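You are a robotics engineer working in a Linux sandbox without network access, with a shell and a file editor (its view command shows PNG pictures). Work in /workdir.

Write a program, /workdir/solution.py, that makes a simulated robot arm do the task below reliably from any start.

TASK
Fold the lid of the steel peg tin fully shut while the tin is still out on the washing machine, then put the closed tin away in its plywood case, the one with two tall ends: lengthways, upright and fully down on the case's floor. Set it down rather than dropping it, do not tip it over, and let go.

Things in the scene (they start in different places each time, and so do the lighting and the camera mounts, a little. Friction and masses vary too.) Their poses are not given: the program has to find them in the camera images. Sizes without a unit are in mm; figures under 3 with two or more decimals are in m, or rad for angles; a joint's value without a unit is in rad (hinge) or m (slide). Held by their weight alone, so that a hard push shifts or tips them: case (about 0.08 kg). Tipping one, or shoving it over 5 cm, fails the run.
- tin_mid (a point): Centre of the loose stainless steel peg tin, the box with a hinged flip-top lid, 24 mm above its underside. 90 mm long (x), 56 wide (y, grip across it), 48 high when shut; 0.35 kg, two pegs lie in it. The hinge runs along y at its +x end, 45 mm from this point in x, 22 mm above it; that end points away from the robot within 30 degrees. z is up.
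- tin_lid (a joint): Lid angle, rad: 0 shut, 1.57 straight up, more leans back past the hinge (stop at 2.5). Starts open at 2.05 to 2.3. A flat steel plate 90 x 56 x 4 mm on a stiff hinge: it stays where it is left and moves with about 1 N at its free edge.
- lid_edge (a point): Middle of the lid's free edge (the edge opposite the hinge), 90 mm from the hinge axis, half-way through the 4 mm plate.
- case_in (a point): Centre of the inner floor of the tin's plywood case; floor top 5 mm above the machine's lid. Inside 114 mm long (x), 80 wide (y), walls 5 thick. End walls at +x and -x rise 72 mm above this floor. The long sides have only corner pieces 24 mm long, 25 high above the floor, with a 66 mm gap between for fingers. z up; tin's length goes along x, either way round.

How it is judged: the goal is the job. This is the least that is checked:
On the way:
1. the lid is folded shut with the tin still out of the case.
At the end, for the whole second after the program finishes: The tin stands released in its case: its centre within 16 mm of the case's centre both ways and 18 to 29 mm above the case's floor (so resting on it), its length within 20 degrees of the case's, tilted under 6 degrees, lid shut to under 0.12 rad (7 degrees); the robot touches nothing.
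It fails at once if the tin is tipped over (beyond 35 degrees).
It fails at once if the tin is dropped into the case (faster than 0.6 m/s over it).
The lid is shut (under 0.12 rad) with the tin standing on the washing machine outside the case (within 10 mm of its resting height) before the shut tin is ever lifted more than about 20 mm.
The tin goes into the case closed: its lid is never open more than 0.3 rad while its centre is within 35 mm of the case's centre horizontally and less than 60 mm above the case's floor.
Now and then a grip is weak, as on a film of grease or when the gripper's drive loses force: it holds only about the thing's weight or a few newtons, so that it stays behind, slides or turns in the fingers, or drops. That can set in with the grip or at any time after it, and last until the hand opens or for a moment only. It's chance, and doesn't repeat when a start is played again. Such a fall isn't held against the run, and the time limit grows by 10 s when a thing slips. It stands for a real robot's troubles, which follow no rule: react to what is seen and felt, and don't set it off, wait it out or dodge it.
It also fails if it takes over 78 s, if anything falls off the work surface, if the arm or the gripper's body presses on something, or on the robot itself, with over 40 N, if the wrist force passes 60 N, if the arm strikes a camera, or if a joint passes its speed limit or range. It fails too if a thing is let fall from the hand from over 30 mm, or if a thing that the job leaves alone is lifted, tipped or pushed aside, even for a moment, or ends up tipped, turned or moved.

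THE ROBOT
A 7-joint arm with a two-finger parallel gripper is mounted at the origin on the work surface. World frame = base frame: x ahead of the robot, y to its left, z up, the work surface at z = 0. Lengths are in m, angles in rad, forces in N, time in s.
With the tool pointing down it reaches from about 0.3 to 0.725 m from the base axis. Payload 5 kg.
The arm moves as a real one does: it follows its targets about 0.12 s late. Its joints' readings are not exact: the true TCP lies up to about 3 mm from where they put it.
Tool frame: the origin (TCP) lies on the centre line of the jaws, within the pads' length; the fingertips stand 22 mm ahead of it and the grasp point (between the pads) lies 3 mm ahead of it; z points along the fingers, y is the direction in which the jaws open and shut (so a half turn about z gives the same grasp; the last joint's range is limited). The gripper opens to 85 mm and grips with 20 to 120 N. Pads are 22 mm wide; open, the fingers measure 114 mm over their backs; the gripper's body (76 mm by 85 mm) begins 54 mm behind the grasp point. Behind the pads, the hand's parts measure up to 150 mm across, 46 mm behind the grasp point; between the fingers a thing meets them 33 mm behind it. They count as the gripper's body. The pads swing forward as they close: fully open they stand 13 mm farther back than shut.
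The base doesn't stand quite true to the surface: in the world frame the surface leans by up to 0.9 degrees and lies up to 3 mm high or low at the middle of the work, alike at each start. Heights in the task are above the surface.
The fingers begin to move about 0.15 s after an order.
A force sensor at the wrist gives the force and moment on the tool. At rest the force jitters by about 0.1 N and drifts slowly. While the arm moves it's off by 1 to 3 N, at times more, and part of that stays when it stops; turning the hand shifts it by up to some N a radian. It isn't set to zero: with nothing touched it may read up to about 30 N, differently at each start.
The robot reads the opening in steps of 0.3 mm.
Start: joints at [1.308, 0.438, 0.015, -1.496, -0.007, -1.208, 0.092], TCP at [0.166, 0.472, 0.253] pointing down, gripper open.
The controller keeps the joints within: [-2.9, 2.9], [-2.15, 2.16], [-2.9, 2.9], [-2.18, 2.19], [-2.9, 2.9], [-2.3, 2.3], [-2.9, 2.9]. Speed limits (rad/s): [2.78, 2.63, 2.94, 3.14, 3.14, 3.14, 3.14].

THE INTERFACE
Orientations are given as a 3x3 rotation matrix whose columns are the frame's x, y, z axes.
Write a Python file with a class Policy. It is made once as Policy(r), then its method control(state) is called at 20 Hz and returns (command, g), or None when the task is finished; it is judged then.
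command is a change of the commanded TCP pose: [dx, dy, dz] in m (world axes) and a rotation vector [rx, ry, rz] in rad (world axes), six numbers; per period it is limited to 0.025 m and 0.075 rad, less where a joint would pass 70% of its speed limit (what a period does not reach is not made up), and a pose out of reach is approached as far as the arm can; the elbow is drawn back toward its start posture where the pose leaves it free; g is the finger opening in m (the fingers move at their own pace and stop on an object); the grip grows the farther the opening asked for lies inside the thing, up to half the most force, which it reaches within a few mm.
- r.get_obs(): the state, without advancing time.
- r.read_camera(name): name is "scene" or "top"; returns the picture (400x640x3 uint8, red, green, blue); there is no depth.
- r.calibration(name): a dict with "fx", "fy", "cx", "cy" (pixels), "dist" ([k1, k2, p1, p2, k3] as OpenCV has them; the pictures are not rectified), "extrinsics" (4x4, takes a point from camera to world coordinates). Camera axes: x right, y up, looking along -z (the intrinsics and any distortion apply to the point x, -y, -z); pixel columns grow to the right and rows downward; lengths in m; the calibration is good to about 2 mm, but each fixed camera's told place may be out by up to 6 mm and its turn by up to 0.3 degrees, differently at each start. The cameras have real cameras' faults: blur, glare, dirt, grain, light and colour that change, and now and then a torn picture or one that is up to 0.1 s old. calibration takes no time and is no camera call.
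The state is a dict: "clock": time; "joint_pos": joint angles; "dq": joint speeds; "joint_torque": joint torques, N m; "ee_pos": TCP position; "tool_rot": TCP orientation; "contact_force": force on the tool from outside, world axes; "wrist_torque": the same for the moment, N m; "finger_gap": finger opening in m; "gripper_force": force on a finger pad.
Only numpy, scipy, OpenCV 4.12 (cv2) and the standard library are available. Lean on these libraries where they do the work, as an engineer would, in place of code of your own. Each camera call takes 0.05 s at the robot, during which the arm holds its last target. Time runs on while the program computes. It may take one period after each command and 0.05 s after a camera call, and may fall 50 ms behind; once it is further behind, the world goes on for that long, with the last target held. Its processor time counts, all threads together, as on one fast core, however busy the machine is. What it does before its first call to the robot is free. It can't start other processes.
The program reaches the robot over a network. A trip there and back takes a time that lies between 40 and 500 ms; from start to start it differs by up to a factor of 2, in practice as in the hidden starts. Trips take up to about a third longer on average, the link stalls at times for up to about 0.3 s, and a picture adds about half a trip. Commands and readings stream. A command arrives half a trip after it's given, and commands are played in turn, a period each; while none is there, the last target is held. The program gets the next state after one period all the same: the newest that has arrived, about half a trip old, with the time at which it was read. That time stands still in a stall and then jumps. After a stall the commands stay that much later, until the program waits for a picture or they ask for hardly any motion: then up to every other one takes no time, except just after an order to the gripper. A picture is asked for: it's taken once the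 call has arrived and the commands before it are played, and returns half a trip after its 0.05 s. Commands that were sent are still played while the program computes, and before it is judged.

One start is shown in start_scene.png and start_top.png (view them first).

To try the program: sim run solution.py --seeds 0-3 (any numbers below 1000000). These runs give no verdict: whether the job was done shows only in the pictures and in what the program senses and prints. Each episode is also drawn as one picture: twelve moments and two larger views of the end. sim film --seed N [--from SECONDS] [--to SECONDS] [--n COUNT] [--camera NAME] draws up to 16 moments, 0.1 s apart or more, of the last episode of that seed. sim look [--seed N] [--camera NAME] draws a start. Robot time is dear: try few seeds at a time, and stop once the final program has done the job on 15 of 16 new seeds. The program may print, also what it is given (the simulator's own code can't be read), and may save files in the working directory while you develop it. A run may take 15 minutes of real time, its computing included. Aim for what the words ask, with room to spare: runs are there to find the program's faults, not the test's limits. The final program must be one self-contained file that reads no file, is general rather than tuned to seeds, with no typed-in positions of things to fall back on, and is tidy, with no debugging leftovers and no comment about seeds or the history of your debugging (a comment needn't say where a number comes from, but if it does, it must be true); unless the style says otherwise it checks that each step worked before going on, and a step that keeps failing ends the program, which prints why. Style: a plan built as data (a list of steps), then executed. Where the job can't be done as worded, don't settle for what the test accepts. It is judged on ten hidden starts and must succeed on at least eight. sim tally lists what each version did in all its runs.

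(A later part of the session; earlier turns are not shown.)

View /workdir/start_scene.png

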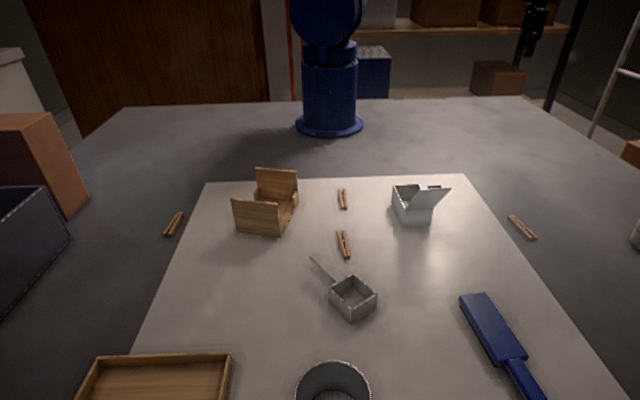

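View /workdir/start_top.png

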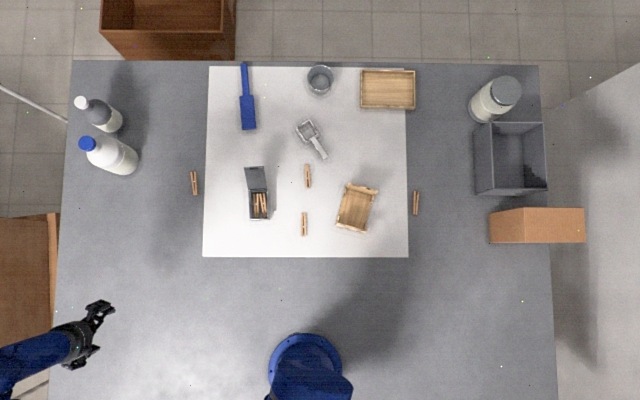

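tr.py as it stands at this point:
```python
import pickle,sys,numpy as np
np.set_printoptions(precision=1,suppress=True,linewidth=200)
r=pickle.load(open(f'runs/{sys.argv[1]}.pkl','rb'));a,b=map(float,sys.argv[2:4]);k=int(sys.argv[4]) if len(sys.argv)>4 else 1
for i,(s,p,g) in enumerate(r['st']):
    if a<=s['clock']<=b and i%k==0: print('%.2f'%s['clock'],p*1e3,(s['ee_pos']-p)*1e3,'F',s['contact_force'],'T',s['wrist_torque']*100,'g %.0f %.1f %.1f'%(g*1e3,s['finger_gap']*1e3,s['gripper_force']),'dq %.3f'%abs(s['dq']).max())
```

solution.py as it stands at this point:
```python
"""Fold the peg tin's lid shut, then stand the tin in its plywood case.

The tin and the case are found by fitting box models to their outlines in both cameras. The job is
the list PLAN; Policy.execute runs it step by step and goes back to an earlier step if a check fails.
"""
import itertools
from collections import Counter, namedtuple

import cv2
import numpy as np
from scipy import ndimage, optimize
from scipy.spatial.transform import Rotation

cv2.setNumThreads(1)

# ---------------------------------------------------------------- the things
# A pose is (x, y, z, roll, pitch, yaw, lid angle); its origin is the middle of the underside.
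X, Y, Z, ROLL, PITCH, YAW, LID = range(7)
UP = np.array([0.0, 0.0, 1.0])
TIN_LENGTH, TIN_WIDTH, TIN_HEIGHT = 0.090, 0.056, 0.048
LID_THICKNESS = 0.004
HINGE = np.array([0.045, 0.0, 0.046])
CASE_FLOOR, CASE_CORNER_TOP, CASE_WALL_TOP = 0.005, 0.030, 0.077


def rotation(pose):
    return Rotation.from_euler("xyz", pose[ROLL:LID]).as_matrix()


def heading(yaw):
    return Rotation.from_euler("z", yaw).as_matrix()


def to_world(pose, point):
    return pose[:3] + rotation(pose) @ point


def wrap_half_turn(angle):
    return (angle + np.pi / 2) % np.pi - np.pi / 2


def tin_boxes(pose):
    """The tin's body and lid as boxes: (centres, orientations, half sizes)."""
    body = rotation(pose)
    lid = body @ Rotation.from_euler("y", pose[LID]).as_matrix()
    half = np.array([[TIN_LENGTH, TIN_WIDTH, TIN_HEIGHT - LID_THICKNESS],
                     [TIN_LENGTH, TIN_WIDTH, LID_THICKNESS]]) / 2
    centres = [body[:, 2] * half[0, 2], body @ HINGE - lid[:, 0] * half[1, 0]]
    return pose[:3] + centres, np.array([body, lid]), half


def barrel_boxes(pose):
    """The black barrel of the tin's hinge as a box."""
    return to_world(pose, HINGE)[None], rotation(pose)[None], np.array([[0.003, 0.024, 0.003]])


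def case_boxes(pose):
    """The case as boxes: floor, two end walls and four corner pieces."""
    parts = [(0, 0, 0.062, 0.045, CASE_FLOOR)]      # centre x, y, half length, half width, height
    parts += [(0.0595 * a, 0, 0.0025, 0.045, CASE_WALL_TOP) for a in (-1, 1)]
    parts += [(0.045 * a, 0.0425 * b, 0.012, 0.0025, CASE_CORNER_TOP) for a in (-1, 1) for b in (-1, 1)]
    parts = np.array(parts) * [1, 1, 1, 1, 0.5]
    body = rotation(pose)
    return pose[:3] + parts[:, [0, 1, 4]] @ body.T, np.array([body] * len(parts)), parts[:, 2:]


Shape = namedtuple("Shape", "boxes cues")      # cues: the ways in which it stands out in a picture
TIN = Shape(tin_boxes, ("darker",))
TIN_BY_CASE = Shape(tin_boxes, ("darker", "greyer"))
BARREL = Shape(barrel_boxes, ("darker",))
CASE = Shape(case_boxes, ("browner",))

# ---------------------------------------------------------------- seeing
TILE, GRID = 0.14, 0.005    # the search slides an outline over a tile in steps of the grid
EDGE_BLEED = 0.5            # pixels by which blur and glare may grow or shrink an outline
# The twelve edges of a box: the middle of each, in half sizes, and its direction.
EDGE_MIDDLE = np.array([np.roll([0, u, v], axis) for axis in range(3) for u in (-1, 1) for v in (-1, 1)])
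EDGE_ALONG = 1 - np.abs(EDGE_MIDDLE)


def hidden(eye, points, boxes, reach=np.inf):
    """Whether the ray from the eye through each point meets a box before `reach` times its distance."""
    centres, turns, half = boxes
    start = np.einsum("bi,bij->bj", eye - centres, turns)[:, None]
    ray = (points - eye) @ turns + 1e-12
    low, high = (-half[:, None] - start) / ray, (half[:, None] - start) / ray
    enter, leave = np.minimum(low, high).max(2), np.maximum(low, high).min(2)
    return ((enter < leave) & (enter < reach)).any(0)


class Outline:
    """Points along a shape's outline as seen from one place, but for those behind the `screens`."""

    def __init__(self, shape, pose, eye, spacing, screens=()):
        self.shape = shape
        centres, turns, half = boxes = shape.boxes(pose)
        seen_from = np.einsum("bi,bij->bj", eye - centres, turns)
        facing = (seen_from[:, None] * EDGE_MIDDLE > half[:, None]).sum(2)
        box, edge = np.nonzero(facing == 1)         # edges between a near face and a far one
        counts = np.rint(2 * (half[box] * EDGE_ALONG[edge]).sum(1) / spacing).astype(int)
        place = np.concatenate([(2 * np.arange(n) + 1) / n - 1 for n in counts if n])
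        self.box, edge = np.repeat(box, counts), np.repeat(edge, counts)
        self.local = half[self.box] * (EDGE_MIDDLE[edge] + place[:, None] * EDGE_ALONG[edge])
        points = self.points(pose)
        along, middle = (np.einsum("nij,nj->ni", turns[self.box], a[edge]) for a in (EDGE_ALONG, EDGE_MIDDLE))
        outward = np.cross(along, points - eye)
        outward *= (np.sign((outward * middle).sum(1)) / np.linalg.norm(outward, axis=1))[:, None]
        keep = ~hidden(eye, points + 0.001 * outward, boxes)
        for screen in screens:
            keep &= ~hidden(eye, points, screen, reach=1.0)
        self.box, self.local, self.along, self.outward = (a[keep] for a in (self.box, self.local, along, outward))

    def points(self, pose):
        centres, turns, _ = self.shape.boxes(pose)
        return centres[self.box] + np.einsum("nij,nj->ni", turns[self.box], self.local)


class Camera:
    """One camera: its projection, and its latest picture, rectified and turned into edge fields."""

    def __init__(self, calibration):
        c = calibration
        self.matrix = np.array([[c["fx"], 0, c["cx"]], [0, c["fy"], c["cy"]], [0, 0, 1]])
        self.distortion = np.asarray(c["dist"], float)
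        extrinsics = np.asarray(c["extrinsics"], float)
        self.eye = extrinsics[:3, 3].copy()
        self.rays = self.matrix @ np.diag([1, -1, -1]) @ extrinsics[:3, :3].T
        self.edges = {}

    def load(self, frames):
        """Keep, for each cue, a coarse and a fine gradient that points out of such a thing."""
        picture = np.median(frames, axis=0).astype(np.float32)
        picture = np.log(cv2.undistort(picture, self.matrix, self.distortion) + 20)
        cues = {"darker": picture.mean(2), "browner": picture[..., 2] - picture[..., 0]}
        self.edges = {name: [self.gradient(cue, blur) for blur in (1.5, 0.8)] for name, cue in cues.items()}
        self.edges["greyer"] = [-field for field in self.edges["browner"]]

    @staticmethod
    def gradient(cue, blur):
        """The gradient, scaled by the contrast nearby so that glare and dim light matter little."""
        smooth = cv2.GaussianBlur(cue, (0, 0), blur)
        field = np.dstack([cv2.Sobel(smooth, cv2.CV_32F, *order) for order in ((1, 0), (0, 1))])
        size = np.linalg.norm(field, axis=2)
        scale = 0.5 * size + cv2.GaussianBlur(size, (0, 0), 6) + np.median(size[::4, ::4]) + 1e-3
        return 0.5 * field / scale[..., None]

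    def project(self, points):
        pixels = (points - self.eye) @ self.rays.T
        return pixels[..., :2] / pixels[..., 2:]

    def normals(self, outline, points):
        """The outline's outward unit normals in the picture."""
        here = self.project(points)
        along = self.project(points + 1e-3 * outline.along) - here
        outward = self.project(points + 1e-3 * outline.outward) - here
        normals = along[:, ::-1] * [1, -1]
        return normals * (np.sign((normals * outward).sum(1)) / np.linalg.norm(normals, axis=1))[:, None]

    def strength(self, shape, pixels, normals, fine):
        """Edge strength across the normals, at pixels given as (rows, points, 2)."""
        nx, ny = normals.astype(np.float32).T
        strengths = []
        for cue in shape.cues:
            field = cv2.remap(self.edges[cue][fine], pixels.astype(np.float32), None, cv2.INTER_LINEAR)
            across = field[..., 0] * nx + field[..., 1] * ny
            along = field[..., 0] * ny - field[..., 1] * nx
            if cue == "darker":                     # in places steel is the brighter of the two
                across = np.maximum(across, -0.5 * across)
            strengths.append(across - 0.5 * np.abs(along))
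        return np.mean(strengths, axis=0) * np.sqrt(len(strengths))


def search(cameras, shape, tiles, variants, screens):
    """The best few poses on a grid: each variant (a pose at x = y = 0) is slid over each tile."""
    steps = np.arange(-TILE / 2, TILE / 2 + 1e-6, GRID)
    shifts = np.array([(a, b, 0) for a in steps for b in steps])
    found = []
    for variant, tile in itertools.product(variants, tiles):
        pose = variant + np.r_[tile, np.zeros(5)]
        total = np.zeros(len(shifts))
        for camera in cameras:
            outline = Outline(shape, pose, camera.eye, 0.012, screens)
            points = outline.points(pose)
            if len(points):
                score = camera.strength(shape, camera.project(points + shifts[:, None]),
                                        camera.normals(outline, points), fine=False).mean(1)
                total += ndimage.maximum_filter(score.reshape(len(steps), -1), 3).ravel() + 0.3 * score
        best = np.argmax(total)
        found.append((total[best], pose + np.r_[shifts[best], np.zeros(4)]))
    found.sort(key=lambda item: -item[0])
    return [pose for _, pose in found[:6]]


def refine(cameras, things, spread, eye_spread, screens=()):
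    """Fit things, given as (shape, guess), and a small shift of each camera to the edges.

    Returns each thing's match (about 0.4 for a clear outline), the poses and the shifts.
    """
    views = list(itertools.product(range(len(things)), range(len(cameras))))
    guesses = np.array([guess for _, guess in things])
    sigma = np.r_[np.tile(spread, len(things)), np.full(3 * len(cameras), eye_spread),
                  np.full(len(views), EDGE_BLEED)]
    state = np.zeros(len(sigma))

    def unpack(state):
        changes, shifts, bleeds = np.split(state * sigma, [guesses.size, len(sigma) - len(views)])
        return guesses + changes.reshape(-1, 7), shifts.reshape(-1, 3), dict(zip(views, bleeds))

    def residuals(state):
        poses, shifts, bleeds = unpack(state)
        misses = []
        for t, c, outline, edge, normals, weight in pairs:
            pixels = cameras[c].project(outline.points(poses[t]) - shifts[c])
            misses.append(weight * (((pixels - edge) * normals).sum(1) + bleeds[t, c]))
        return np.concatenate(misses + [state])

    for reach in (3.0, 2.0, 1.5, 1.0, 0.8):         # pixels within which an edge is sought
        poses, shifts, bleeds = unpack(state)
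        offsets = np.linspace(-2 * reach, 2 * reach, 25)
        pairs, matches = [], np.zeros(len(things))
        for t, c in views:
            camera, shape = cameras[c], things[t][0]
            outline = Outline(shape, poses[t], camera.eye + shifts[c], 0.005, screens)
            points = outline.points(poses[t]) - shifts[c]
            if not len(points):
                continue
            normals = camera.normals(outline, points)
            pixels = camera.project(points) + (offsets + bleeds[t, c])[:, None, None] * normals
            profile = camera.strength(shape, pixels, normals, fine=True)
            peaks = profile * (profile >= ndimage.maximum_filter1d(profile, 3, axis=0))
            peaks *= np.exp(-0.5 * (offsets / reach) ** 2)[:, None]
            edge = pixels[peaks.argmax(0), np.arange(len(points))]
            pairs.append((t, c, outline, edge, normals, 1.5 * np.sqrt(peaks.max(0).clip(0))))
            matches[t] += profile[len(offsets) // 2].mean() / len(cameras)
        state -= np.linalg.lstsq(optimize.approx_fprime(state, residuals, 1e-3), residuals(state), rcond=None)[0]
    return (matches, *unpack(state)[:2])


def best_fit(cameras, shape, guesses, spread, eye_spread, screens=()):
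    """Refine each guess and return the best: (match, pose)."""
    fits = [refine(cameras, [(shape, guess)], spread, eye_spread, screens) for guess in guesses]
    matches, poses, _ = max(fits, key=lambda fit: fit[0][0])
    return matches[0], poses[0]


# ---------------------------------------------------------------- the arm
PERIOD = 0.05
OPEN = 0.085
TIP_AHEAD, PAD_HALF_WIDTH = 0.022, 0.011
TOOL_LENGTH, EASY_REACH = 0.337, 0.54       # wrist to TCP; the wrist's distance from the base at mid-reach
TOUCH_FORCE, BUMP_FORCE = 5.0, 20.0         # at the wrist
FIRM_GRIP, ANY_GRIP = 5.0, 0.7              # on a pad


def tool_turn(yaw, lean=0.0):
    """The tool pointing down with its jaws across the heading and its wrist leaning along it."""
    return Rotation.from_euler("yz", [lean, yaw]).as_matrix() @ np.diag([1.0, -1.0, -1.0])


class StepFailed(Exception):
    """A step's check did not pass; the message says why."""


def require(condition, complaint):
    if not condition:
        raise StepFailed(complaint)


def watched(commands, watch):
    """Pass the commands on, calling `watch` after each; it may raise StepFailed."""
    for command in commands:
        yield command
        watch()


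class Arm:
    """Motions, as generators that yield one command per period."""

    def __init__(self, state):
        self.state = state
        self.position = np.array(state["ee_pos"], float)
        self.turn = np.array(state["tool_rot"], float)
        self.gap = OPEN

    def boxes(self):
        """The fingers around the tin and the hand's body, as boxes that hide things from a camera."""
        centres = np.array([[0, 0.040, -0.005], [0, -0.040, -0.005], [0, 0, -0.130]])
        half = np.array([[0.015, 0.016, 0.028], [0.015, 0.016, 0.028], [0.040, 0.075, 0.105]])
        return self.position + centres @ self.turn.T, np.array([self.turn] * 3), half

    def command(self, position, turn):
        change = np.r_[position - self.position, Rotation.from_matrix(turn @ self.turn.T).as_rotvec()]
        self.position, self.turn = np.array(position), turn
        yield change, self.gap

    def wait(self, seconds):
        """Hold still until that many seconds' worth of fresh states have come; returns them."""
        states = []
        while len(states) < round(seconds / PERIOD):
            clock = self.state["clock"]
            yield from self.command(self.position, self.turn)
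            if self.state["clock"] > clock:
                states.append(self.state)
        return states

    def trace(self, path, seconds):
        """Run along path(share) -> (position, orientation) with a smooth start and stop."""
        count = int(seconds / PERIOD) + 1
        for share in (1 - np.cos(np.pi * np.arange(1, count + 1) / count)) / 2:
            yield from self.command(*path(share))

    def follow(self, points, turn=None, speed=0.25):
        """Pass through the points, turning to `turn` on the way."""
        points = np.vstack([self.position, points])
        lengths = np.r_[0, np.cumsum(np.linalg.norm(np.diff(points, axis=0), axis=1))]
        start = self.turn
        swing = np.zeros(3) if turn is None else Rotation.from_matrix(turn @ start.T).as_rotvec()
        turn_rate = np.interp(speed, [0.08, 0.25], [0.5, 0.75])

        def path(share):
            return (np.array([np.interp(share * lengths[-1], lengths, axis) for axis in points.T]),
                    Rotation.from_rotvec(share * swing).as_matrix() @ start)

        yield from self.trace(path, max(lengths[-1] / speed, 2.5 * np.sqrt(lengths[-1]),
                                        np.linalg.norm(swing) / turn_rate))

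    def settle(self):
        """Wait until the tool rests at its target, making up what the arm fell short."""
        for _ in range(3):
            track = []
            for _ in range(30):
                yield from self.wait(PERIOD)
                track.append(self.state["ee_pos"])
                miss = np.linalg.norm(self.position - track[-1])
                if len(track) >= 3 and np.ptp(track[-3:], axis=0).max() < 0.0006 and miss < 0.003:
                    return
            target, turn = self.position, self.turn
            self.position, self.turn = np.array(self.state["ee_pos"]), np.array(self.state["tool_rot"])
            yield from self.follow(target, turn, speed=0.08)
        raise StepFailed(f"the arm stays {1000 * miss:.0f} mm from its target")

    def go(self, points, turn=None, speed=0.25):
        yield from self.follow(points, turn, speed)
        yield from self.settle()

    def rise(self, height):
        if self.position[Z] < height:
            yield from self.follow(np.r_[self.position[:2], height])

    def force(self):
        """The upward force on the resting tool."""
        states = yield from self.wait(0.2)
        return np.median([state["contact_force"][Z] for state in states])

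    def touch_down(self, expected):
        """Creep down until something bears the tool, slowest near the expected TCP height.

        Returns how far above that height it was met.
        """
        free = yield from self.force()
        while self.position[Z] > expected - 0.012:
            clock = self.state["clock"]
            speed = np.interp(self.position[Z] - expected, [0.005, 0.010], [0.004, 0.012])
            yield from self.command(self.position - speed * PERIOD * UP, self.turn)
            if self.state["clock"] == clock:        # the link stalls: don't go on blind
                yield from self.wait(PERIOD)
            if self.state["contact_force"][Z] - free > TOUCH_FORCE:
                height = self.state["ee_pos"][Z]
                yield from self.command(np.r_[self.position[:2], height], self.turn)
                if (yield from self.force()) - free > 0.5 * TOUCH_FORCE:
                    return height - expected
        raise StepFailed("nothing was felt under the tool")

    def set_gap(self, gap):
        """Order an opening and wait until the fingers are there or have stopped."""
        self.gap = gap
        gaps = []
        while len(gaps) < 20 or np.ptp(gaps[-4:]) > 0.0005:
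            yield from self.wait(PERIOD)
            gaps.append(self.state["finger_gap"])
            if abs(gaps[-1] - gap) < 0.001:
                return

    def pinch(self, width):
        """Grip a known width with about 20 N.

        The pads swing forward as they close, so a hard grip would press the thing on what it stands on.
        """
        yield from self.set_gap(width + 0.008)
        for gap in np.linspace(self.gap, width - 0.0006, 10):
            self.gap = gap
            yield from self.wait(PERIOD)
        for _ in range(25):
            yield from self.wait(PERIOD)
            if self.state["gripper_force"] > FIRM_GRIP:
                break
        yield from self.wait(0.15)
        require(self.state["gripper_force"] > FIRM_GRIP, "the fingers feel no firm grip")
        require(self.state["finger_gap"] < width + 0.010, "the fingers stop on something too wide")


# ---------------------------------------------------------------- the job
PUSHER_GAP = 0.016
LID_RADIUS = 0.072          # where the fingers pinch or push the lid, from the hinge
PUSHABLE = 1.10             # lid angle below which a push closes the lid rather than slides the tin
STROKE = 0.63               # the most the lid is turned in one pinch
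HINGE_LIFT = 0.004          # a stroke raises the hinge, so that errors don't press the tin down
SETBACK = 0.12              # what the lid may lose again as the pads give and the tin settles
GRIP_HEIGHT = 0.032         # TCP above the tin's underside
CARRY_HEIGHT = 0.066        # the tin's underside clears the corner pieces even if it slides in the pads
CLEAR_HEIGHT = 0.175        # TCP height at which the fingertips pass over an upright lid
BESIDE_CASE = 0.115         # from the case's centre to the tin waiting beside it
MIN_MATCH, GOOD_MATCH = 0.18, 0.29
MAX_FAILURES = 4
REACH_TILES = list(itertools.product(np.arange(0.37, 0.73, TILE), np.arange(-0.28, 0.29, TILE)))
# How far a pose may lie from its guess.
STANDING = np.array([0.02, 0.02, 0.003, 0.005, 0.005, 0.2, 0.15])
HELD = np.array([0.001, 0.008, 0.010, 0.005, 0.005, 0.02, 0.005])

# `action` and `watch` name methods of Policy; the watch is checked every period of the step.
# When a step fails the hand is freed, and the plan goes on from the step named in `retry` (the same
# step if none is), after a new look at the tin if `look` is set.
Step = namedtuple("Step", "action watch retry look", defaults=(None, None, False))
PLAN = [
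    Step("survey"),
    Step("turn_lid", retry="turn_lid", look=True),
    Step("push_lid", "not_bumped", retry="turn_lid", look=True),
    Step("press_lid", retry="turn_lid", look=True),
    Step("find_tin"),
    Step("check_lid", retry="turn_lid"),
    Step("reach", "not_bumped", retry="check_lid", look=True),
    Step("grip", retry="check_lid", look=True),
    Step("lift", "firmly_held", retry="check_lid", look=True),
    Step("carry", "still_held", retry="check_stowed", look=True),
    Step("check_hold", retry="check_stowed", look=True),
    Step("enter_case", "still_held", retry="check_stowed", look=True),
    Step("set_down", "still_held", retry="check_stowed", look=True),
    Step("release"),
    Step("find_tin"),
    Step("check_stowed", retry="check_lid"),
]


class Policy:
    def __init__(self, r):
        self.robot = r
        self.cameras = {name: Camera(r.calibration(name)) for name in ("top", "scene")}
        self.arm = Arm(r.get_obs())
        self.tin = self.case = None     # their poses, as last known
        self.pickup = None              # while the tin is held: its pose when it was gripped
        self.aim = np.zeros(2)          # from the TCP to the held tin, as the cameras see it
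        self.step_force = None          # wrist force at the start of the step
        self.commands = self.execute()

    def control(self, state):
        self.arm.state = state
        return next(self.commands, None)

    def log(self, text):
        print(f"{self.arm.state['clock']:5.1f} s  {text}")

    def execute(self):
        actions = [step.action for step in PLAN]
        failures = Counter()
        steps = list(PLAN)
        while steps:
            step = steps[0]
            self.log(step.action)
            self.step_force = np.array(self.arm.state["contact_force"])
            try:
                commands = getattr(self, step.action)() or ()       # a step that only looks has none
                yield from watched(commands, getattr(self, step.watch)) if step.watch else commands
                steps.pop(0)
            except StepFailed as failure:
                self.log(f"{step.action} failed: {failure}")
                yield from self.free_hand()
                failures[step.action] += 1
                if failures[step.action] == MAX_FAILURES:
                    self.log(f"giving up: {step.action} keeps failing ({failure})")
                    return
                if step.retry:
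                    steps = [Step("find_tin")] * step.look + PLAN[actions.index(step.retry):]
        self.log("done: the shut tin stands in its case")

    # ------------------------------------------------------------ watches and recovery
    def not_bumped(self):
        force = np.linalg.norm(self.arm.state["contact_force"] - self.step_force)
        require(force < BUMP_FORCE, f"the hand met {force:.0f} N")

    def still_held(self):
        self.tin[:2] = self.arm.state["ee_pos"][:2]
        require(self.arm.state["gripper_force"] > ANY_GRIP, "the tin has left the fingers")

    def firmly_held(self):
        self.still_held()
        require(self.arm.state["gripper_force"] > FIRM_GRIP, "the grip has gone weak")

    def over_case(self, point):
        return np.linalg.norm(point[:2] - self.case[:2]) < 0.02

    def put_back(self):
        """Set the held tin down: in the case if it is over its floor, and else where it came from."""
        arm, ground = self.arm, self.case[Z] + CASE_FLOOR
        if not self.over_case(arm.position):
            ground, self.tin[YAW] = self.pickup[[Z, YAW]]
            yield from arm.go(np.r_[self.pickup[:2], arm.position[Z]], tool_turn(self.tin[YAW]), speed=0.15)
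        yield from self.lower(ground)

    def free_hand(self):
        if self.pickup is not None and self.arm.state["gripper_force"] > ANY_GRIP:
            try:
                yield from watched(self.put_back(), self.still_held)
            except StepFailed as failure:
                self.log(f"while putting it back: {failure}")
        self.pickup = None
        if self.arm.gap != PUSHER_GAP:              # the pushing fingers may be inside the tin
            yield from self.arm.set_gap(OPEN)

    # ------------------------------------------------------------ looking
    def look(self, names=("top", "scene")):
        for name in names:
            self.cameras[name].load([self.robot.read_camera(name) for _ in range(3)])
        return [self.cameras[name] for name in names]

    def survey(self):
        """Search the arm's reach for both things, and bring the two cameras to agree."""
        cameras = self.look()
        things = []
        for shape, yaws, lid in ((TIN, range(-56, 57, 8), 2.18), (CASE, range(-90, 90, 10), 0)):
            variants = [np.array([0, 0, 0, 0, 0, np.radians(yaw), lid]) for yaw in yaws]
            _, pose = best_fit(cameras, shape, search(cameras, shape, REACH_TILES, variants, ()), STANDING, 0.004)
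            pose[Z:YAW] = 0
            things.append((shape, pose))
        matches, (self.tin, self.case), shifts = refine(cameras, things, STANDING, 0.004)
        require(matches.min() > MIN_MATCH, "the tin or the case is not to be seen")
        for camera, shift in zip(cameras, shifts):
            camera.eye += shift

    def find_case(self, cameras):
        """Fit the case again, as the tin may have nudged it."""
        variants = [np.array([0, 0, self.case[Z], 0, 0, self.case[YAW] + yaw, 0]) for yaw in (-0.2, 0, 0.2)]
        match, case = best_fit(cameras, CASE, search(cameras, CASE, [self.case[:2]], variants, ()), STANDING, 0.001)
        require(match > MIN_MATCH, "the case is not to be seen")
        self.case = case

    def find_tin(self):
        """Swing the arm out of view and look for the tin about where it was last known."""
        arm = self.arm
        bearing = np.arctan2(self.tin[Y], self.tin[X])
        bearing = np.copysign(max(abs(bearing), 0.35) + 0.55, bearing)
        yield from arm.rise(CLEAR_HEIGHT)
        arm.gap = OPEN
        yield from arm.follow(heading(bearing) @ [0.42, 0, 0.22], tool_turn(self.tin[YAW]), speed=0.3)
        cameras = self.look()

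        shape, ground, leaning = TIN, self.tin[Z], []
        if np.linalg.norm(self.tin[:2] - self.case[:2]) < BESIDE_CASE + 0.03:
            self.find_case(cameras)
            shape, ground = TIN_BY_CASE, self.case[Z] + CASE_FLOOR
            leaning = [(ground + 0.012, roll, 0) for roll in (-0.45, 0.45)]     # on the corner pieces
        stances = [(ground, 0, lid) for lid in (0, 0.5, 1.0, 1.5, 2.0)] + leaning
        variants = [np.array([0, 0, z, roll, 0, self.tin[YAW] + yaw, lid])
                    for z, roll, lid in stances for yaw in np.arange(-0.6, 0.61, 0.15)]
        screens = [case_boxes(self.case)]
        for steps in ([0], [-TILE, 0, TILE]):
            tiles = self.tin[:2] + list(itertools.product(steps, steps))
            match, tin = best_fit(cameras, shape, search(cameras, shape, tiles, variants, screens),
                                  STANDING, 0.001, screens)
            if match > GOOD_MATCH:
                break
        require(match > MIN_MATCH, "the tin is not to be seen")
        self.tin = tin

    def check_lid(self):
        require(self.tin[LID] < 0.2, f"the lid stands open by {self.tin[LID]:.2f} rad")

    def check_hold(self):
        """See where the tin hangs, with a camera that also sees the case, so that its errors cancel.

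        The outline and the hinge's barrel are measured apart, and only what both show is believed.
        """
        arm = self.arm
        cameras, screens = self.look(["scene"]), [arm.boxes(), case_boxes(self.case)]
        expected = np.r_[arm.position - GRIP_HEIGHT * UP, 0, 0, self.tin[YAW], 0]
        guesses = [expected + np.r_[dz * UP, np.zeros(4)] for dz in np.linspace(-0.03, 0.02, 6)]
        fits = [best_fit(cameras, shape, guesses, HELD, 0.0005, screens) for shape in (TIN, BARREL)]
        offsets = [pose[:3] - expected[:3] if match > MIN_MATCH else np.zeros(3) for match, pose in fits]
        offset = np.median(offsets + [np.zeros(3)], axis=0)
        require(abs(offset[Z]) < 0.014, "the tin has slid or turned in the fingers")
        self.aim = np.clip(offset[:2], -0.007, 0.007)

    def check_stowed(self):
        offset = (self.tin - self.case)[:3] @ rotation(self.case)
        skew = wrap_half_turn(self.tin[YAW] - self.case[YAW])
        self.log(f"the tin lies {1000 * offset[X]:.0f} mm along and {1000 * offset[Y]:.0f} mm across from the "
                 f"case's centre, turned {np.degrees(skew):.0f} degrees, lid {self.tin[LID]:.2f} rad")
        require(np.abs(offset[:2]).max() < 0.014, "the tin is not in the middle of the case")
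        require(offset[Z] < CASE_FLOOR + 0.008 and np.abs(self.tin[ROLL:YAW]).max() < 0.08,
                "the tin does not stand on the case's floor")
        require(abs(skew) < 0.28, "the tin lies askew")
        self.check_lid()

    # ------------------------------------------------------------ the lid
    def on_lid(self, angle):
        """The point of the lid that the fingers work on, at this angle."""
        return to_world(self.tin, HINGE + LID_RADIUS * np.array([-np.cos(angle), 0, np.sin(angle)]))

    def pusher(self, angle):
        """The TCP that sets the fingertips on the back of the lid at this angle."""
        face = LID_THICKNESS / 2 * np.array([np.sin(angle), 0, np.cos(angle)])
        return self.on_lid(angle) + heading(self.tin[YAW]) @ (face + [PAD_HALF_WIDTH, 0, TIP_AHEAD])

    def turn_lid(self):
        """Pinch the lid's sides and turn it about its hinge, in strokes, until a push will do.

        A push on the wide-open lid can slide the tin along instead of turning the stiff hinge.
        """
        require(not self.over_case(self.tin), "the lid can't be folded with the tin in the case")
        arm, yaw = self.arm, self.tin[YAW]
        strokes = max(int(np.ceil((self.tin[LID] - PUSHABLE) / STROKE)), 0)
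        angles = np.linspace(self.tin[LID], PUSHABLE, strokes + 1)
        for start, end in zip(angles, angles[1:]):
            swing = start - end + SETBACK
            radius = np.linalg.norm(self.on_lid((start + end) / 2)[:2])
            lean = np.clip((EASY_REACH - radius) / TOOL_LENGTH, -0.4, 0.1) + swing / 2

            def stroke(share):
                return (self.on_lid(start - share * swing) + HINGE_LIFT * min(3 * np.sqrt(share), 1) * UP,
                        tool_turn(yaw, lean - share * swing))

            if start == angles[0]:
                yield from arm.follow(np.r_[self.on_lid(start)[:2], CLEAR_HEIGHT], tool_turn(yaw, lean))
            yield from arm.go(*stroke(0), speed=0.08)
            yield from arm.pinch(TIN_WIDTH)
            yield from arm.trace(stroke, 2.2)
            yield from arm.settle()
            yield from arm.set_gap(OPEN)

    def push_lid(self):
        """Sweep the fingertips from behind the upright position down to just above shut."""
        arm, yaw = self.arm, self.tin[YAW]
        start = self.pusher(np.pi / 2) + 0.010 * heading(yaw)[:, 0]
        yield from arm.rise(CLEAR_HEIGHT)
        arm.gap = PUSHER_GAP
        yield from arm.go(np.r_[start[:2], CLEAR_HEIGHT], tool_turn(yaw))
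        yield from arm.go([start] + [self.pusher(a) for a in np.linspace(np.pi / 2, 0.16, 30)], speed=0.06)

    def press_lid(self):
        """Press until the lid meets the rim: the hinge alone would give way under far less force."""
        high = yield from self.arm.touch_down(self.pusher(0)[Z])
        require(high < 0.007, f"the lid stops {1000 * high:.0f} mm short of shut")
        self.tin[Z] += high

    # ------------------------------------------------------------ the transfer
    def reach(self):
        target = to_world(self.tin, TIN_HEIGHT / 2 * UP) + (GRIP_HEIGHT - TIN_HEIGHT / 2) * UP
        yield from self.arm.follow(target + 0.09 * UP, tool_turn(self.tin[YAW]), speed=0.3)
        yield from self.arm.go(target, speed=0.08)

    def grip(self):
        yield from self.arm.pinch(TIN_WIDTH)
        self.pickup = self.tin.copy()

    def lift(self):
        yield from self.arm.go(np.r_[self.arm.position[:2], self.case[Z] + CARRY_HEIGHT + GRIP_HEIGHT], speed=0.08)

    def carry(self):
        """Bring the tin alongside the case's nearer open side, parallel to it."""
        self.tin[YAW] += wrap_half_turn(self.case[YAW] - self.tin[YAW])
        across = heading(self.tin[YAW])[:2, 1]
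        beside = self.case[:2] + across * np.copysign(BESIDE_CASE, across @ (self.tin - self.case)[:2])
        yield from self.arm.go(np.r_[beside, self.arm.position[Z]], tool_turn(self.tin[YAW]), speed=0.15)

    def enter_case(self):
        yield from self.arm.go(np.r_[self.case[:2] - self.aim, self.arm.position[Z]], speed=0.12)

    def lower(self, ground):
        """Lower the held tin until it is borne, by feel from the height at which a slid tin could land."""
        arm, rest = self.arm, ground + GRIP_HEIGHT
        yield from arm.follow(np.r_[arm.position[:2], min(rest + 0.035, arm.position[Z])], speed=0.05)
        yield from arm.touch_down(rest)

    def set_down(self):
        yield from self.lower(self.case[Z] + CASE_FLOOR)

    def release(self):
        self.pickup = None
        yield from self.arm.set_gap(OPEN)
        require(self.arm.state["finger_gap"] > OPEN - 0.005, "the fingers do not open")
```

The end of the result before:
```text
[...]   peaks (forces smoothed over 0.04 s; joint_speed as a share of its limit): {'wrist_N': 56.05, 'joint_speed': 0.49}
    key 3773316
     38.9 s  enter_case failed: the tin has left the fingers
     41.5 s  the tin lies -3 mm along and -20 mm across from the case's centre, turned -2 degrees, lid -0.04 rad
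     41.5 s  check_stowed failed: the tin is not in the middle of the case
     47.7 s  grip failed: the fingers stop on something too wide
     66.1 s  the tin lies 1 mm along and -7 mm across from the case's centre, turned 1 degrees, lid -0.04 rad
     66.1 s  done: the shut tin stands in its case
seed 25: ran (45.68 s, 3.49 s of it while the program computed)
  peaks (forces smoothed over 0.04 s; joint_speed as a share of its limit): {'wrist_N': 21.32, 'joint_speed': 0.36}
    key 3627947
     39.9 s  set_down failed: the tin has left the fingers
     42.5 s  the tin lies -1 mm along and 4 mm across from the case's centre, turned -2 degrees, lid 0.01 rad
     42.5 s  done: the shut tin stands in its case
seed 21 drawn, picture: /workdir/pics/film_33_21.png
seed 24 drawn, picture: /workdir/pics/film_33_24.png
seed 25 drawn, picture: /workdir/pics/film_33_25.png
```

```bash
cd /workdir; sim film --seed 24 --from 45.5 --to 57 --n 12; python3 tr.py 3773316 46.3 48.5 2;python3 tr.py 3773316 55 58 2; python3 - <<'E'
import pickle,numpy as np
np.set_printoptions(precision=3,suppress=True,linewidth=200)
r=pickle.load(open('/workdir/runs/3773316.pkl','rb'))
for n,t,tin,case,_ in r['log'][10:]: print(round(r['st'][n-1][0]['clock'],1),t[:30],tin,case[[0,1,5]])
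E
```

View /workdir/pics/film_33_24.png

```text
picture: /workdir/pics/part_5_24.png
46.33 [467.1 143.   48.9] [-0.2  0.3  0. ] F [1.1 0.3 2.7] T [ 6.   5.6 -0.1] g 64 73.8 0.0 dq 0.005
46.43 [467.1 143.   48.9] [0.1 0.5 0.2] F [-0.2  4.6 44.3] T [99.8 12.7 -2.1] g 64 66.4 54.2 dq 0.003
46.53 [467.1 143.   48.9] [0.1 0.5 0.2] F [ 0.3  4.4 44.5] T [100.6   3.9  -2. ] g 64 66.4 54.2 dq 0.001
46.63 [467.1 143.   48.9] [0.1 0.4 0.2] F [ 0.5  4.5 44.3] T [101.8   1.1   3.1] g 64 66.4 54.2 dq 0.001
46.73 [467.1 143.   48.9] [0.1 0.4 0.2] F [ 0.6  4.3 44.4] T [100.8   2.7   2.9] g 64 66.4 54.2 dq 0.001
46.83 [467.1 143.   48.9] [0.1 0.5 0.2] F [ 0.3  4.4 44.3] T [102.3   2.7   3.2] g 64 66.4 54.2 dq 0.001
46.93 [467.1 143.   48.9] [0.1 0.5 0.2] F [ 1.1  1.3 45.6] T [39.5 -9.   8.2] g 64 66.4 54.7 dq 0.008
47.03 [467.1 143.   48.9] [0.1 0.5 0.1] F [-0.8  1.4 49.9] T [40.5 25.5  9.5] g 64 66.4 55.7 dq 0.008
47.13 [467.1 143.   48.9] [0.1 0.5 0. ] F [-1.6  1.4 51.8] T [32.7 43.1 10.3] g 62 66.4 56.2 dq 0.004
47.23 [467.1 143.   48.9] [0.2 0.5 0.1] F [-2.   1.1 52.7] T [29.3 48.6 11.2] g 60 66.4 56.4 dq 0.002
47.33 [467.1 143.   48.9] [0.1 0.5 0. ] F [-2.1  0.9 53.8] T [21.5 52.5 17.9] g 58 66.4 56.7 dq 0.002
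47.43 [467.1 143.   48.9] [0.1 0.5 0. ] F [-2.4  0.5 54.2] T [11.2 56.7 17. ] g 56 66.4 57.0 dq 0.003
47.53 [467.1 143.   48.9] [ 0.2  0.5 -0. ] F [-2.9  0.1 55.5] T [ 6.  63.9 19.4] g 55 66.4 57.2 dq 0.003
47.63 [467.1 143.   48.9] [ 0.1  0.5 -0. ] F [-3.1 -0.1 56.4] T [-2.4 70.6 17.9] g 55 66.4 57.5 dq 0.001
47.73 [467.1 143.   48.9] [ 0.1  0.5 -0. ] F [-3.3 -0.6 57.2] T [-6.2 72.6 23.9] g 85 66.4 57.8 dq 0.002
47.83 [467.1 143.   48.9] [ 0.2  0.5 -0. ] F [-3.5 -0.9 58. ] T [-14.7  78.5  24. ] g 85 66.4 58.0 dq 0.003
47.93 [467.1 143.   48.9] [ 0.2  0.5 -0. ] F [-3.5 -1.  58.8] T [-21.   84.4  24.8] g 85 66.4 58.2 dq 0.004
48.03 [467.1 143.   48.9] [-0.4  1.  -0.6] F [0.7 0.2 2.5] T [ 3.2  8.  -1.4] g 85 77.8 0.0 dq 0.024
48.13 [467.1 143.   49.8] [-1.2  1.2 -2. ] F [0.5 0.2 2.7] T [ 5.9  8.4 -1.1] g 85 84.9 0.0 dq 0.025
48.23 [467.1 143.   57.3] [-0.8  0.7 -9.4] F [ 0.6 -0.2  2.6] T [ 4.5  7.  -0.3] g 85 84.9 0.0 dq 0.013
48.33 [467.1 143.   71.4] [ -0.6   0.5 -23.3] F [0.3 0.  2.1] T [ 3.   8.8 -0.9] g 85 84.9 0.0 dq 0.030
48.43 [467.1 143.   90.4] [ -1.7  -0.1 -38.3] F [0.6 0.1 2.1] T [ 3.9  4.  -1.4] g 85 84.9 0.0 dq 0.272
55.04 [469.1 146.3  49.2] [0.2 0.2 0.3] F [ 0.5 -0.2  2.8] T [ 1.9  7.3 -0.5] g 64 84.9 0.0 dq 0.002
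55.14 [469.1 146.3  49.2] [0.2 0.2 0.4] F [ 0.5 -0.2  2.7] T [3.1 6.8 1. ] g 64 84.9 0.0 dq 0.002
55.24 [469.1 146.3  49.2] [0.2 0.2 0.3] F [0.5 0.  2.6] T [ 2.6  8.1 -0.8] g 64 80.7 0.0 dq 0.002
55.34 [469.1 146.3  49.2] [0.1 0.3 0.3] F [ 0.5 -3.3  3.9] T [-66.6  29.7  -0.6] g 64 66.9 4.6 dq 0.022
55.44 [469.1 146.3  49.2] [ 0.2 -0.   0.3] F [-4.4 -0.7 23.2] T [18.4 81.3  0.5] g 64 64.6 33.9 dq 0.006
55.54 [469.1 146.3  49.2] [ 0.1 -0.   0.3] F [-4.7  0.3 23. ] T [38.8 84.9  1.4] g 62 64.6 33.7 dq 0.002
55.64 [469.1 146.3  49.2] [ 0.2 -0.1  0.4] F [-4.7  0.3 22.9] T [40.9 88.   1.9] g 60 64.6 33.7 dq 0.002
55.74 [469.1 146.3  49.2] [ 0.1 -0.1  0.4] F [-6.9 -1.5 30.9] T [ 11.6 120.2   4.2] g 58 64.1 45.9 dq 0.002
55.84 [469.1 146.3  49.2] [ 0.2 -0.1  0.4] F [-7.6 -1.5 36. ] T [ 18.1 133.4   4.3] g 56 63.5 54.5 dq 0.002
55.94 [469.1 146.3  49.2] [ 0.2 -0.1  0.4] F [-7.6 -1.5 36.1] T [ 16.  133.3   7.3] g 55 63.5 54.5 dq 0.002
56.04 [469.1 146.3  49.2] [ 0.2 -0.1  0.4] F [-7.6 -1.5 36.2] T [ 15.6 135.1   6.1] g 55 63.5 54.5 dq 0.002
56.14 [469.1 146.3  49.9] [ 0.1 -0.1 -0.3] F [-7.7 -1.5 36. ] T [ 17.5 133.4   6.6] g 55 63.5 54.5 dq 0.002
56.24 [469.1 146.3  55.4] [ 0.1 -0.1 -5.8] F [-7.7 -1.5 36. ] T [ 16.3 134.1   5.3] g 55 63.5 54.5 dq 0.002
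56.34 [469.1 146.3  65.1] [  0.2  -0.1 -15.5] F [-7.5 -1.6 36.1] T [ 15.1 134.2   6.3] g 55 63.5 54.5 dq 0.001
56.44 [469.1 146.3  76.8] [  0.1  -0.  -26. ] F [ 0.3 -0.4 -2. ] T [10.2  5.1 -2. ] g 55 63.2 60.6 dq 0.101
56.54 [469.1 146.3  87.8] [ -3.8  -1.3 -31. ] F [-0.4 -0.9 -1.8] T [ 4.   9.1 -1.3] g 55 63.2 60.6 dq 0.287
56.64 [469.1 146.3  95.6] [ -4.4  -1.1 -26.2] F [-0.3  0.1 -1.1] T [ 4.3 13.8 -0.3] g 55 63.2 60.6 dq 0.281
56.74 [469.1 146.3  98.4] [ -0.9   0.8 -13.9] F [0.6 0.1 0.4] T [ 4.6  4.5 -0.5] g 55 63.2 60.7 dq 0.246
56.84 [469.1 146.3  98.4] [ 1.   1.8 -3.1] F [1.  1.  0.2] T [ 8.8  9.2 -0.2] g 55 63.2 60.7 dq 0.158
56.94 [469.1 146.3  98.4] [1.1 1.3 1.1] F [ 0.8 -0.1 -0. ] T [ 5.9  6.2 -2.1] g 55 63.2 60.7 dq 0.050
57.04 [469.1 146.3  98.4] [0.4 0.8 1.2] F [ 0.4 -0.1 -1. ] T [ 5.2  8.8 -0.9] g 55 63.2 60.6 dq 0.014
57.14 [468.8 145.4  98.4] [0.7 1.5 1.2] F [ 0.5 -0.1 -0.5] T [ 6.   9.1 -0.8] g 55 63.2 60.6 dq 0.009
57.24 [466.2 138.6  98.4] [3.3 8.1 1.3] F [ 0.5 -0.1 -0.6] T [ 5.1  9.3 -1.3] g 55 63.2 60.7 dq 0.004
57.34 [461.2 125.8  98.4] [ 8.3 20.9  1.3] F [ 0.7  0.2 -0.8] T [ 6.8  8.3 -1. ] g 55 63.2 60.6 dq 0.002
57.44 [454.7 108.9  98.4] [12.8 35.5  0.5] F [ 1.1  1.3 -0.2] T [18.4 -1.9 -1.1] g 55 63.2 60.7 dq 0.185
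57.54 [447.4  90.   98.4] [14.  43.6 -1.7] F [ 1.   1.8 -0. ] T [20.4  3.4  0.4] g 55 63.2 60.6 dq 0.346
57.64 [440.4  71.8  98.4] [14.  43.7 -1.5] F [ 0.3 -1.1 -1. ] T [10.8  9.9 -2.2] g 55 63.2 60.7 dq 0.392
57.74 [434.6  56.7  98.4] [13.6 39.2 -0.3] F [ 1.  -0.1 -0.7] T [4.4 7.2 0.4] g 55 63.2 60.7 dq 0.430
57.84 [430.7  46.8  98.4] [10.6 30.5  0.2] F [ 0.5  1.1 -1.7] T [ 3.7  8.4 -0.5] g 55 63.2 60.6 dq 0.413
57.94 [429.4  43.3  98.4] [ 5.7 17.8  0.3] F [-0.4  0.3 -0.4] T [ 1.5  9.9 -0.1] g 55 63.2 60.6 dq 0.334
37.4 check_hold [ 0.428  0.052 -0.001 -0.001  0.003 -0.411 -0.038] [ 0.474  0.156 -0.411]
37.4 enter_case [ 0.428  0.052 -0.001 -0.001  0.003 -0.411 -0.038] [ 0.474  0.156 -0.411]
38.9 enter_case failed: the tin has [ 0.462  0.124 -0.001 -0.001  0.003 -0.411 -0.038] [ 0.474  0.156 -0.411]
39.4 find_tin [ 0.462  0.124 -0.001 -0.001  0.003 -0.411 -0.038] [ 0.474  0.156 -0.411]
41.5 check_stowed [ 0.463  0.133  0.019 -0.452  0.    -0.426 -0.043] [ 0.473  0.15  -0.383]
41.5 the tin lies -3 mm along and - [ 0.463  0.133  0.019 -0.452  0.    -0.426 -0.043] [ 0.473  0.15  -0.383]
41.5 check_stowed failed: the tin i [ 0.463  0.133  0.019 -0.452  0.    -0.426 -0.043] [ 0.473  0.15  -0.383]
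43.2 check_lid [ 0.463  0.133  0.019 -0.452  0.    -0.426 -0.043] [ 0.473  0.15  -0.383]
43.2 reach [ 0.463  0.133  0.019 -0.452  0.    -0.426 -0.043] [ 0.473  0.15  -0.383]
46.0 grip [ 0.463  0.133  0.019 -0.452  0.    -0.426 -0.043] [ 0.473  0.15  -0.383]
47.7 grip failed: the fingers stop  [ 0.463  0.133  0.019 -0.452  0.    -0.426 -0.043] [ 0.473  0.15  -0.383]
48.1 find_tin [ 0.463  0.133  0.019 -0.452  0.    -0.426 -0.043] [ 0.473  0.15  -0.383]
50.3 check_lid [ 0.465  0.137  0.02  -0.45  -0.    -0.414 -0.046] [ 0.473  0.15  -0.387]
50.3 reach [ 0.465  0.137  0.02  -0.45  -0.    -0.414 -0.046] [ 0.473  0.15  -0.387]
54.9 grip [ 0.465  0.137  0.02  -0.45  -0.    -0.414 -0.046] [ 0.473  0.15  -0.387]
56.1 lift [ 0.465  0.137  0.02  -0.45  -0.    -0.414 -0.046] [ 0.473  0.15  -0.387]
57.1 carry [ 0.469  0.147  0.02  -0.45  -0.    -0.414 -0.046] [ 0.473  0.15  -0.387]
58.3 check_hold [ 0.43   0.043  0.02  -0.45  -0.    -0.387 -0.046] [ 0.473  0.15  -0.387]
58.3 enter_case [ 0.43   0.043  0.02  -0.45  -0.    -0.387 -0.046] [ 0.473  0.15  -0.387]
60.3 set_down [ 0.473  0.15   0.02  -0.45  -0.    -0.387 -0.046] [ 0.473  0.15  -0.387]
63.4 release [ 0.473  0.15   0.02  -0.45  -0.    -0.387 -0.046] [ 0.473  0.15  -0.387]
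63.8 find_tin [ 0.473  0.15   0.02  -0.45  -0.    -0.387 -0.046] [ 0.473  0.15  -0.387]
66.1 check_stowed [ 0.471  0.142  0.008  0.002 -0.    -0.374 -0.044] [ 0.473  0.149 -0.393]
66.1 the tin lies 1 mm along and -7 [ 0.471  0.142  0.008  0.002 -0.    -0.374 -0.044] [ 0.473  0.149 -0.393]
66.1 done: the shut tin stands in i [ 0.471  0.142  0.008  0.002 -0.    -0.374 -0.044] [ 0.473  0.149 -0.393]
```

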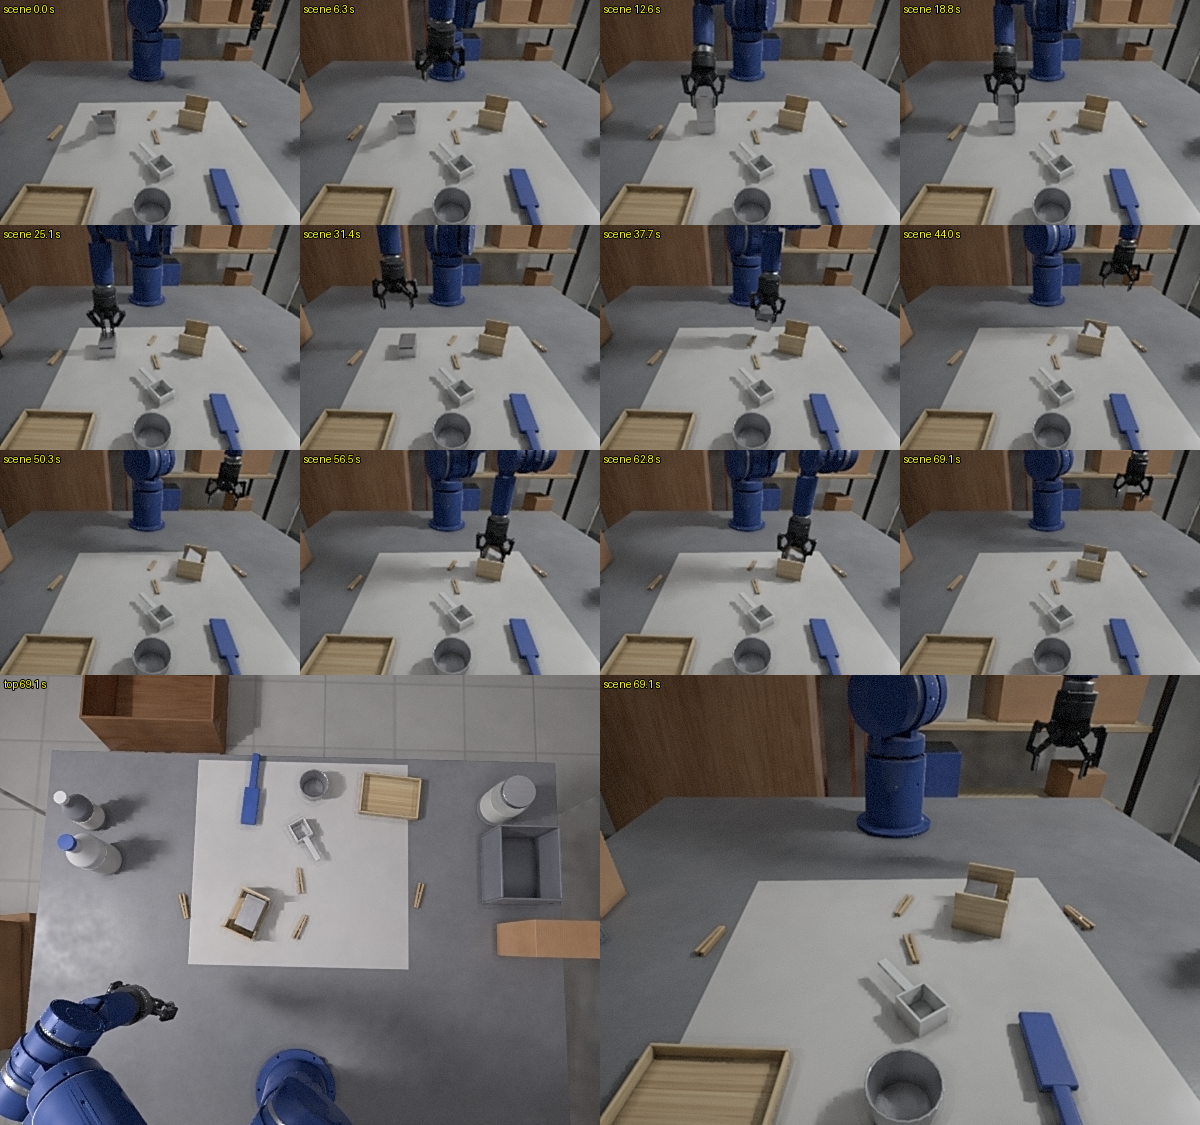

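```bash
cd /workdir; python3 - <<'E'
s=open('solution.py').read()
a=s.index("    def reach(self)");b=s.index("    def grip(self)")
s=s[:a]+'''    def reach(self):
        """Come down around the tin along its own upright axis: after a slip it may lean."""
        turn = rotation(self.tin) @ tool_turn(0)
        yield from self.arm.follow(to_world(self.tin, (GRIP_HEIGHT + 0.09) * UP), turn, speed=0.3)
        yield from self.arm.go(to_world(self.tin, GRIP_HEIGHT * UP), speed=0.08)

'''+s[b:]
s=s.replace('''        yield from self.arm.go(np.r_[self.arm.position[:2], self.case[Z] + CARRY_HEIGHT + GRIP_HEIGHT], speed=0.08)
''','''        above = np.r_[self.arm.position[:2], self.case[Z] + CARRY_HEIGHT + GRIP_HEIGHT]
        yield from self.arm.go(above, tool_turn(self.tin[YAW]), speed=0.08)
''')
s=s.replace('''            if abs(gaps[-1] - gap) < 0.001:
''','''            if abs(gaps[-1] - gap) < 0.001 or (gap < gaps[-1] and self.state["gripper_force"] > FIRM_GRIP):
''')
s=s.replace("are there or have stopped.","are there, grip something or have stopped.")
s=s.replace('''Step("lift", "firmly_held", retry="check_lid", look=True)''','''Step("lift", "firmly_held", retry="check_stowed", look=True)''')
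open('solution.py','w').write(s)
E
cat solution.py dbg.py extra.py > dev.py; sim run dev.py --seeds 24 | grep -E "seed|peaks|key|lies|fail|done|giving|while|Error|Trace"; sim run solution.py --seeds 100-105 | grep -E "seed.*:|peaks|key|lies|fail|done|giving|while putting|Error|Trace"
```

```text
seed 24: ran (44.58 s, 3.54 s of it while the program computed)
  peaks (forces smoothed over 0.04 s; joint_speed as a share of its limit): {'wrist_N': 18.16, 'joint_speed': 0.49}
    key 3773316
     39.0 s  enter_case failed: the tin has left the fingers
     41.6 s  the tin lies -1 mm along and -4 mm across from the case's centre, turned 2 degrees, lid -0.04 rad
     41.6 s  done: the shut tin stands in its case
seed 24 drawn, picture: /workdir/pics/film_34_24.png
seed 100: ran (49.78 s, 3.46 s of it while the program computed)
  peaks (forces smoothed over 0.04 s; joint_speed as a share of its limit): {'wrist_N': 20.92, 'joint_speed': 0.47}
     46.9 s  the tin lies -3 mm along and 1 mm across from the case's centre, turned -1 degrees, lid 0.03 rad
     46.9 s  done: the shut tin stands in its case
seed 101: ran (50.12 s, 3.64 s of it while the program computed)
  peaks (forces smoothed over 0.04 s; joint_speed as a share of its limit): {'wrist_N': 18.19, 'joint_speed': 0.36}
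     47.0 s  the tin lies -0 mm along and 0 mm across from the case's centre, turned 1 degrees, lid -0.04 rad
     47.0 s  done: the shut tin stands in its case
seed 102: ran (51.9 s, 3.52 s of it while the program computed)
  peaks (forces smoothed over 0.04 s; joint_speed as a share of its limit): {'wrist_N': 22.02, 'joint_speed': 0.35}
     48.9 s  the tin lies -1 mm along and 0 mm across from the case's centre, turned 0 degrees, lid -0.01 rad
     48.9 s  done: the shut tin stands in its case
seed 103: ran (49.5 s, 3.84 s of it while the program computed)
  peaks (forces smoothed over 0.04 s; joint_speed as a share of its limit): {'wrist_N': 20.06, 'joint_speed': 0.46}
     46.7 s  the tin lies 1 mm along and 1 mm across from the case's centre, turned 1 degrees, lid -0.04 rad
     46.7 s  done: the shut tin stands in its case
seed 104: ran (50.52 s, 3.28 s of it while the program computed)
  peaks (forces smoothed over 0.04 s; joint_speed as a share of its limit): {'wrist_N': 20.37, 'joint_speed': 0.54}
     47.6 s  the tin lies -1 mm along and 2 mm across from the case's centre, turned 0 degrees, lid -0.00 rad
     47.6 s  done: the shut tin stands in its case
seed 105: ran (50.63 s, 3.68 s of it while the program computed)
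  peaks (forces smoothed over 0.04 s; joint_speed as a share of its limit): {'wrist_N': 26.04, 'joint_speed': 0.52}
     48.1 s  the tin lies -5 mm along and 0 mm across from the case's centre, turned 1 degrees, lid -0.04 rad
     48.1 s  done: the shut tin stands in its case
seed 100 drawn, picture: /workdir/pics/film_40_100.png
seed 101 drawn, picture: /workdir/pics/film_40_101.png
seed 102 drawn, picture: /workdir/pics/film_40_102.png
seed 103 drawn, picture: /workdir/pics/film_40_103.png
seed 104 drawn, picture: /workdir/pics/film_40_104.png
seed 105 drawn, picture: /workdir/pics/film_40_105.png
```

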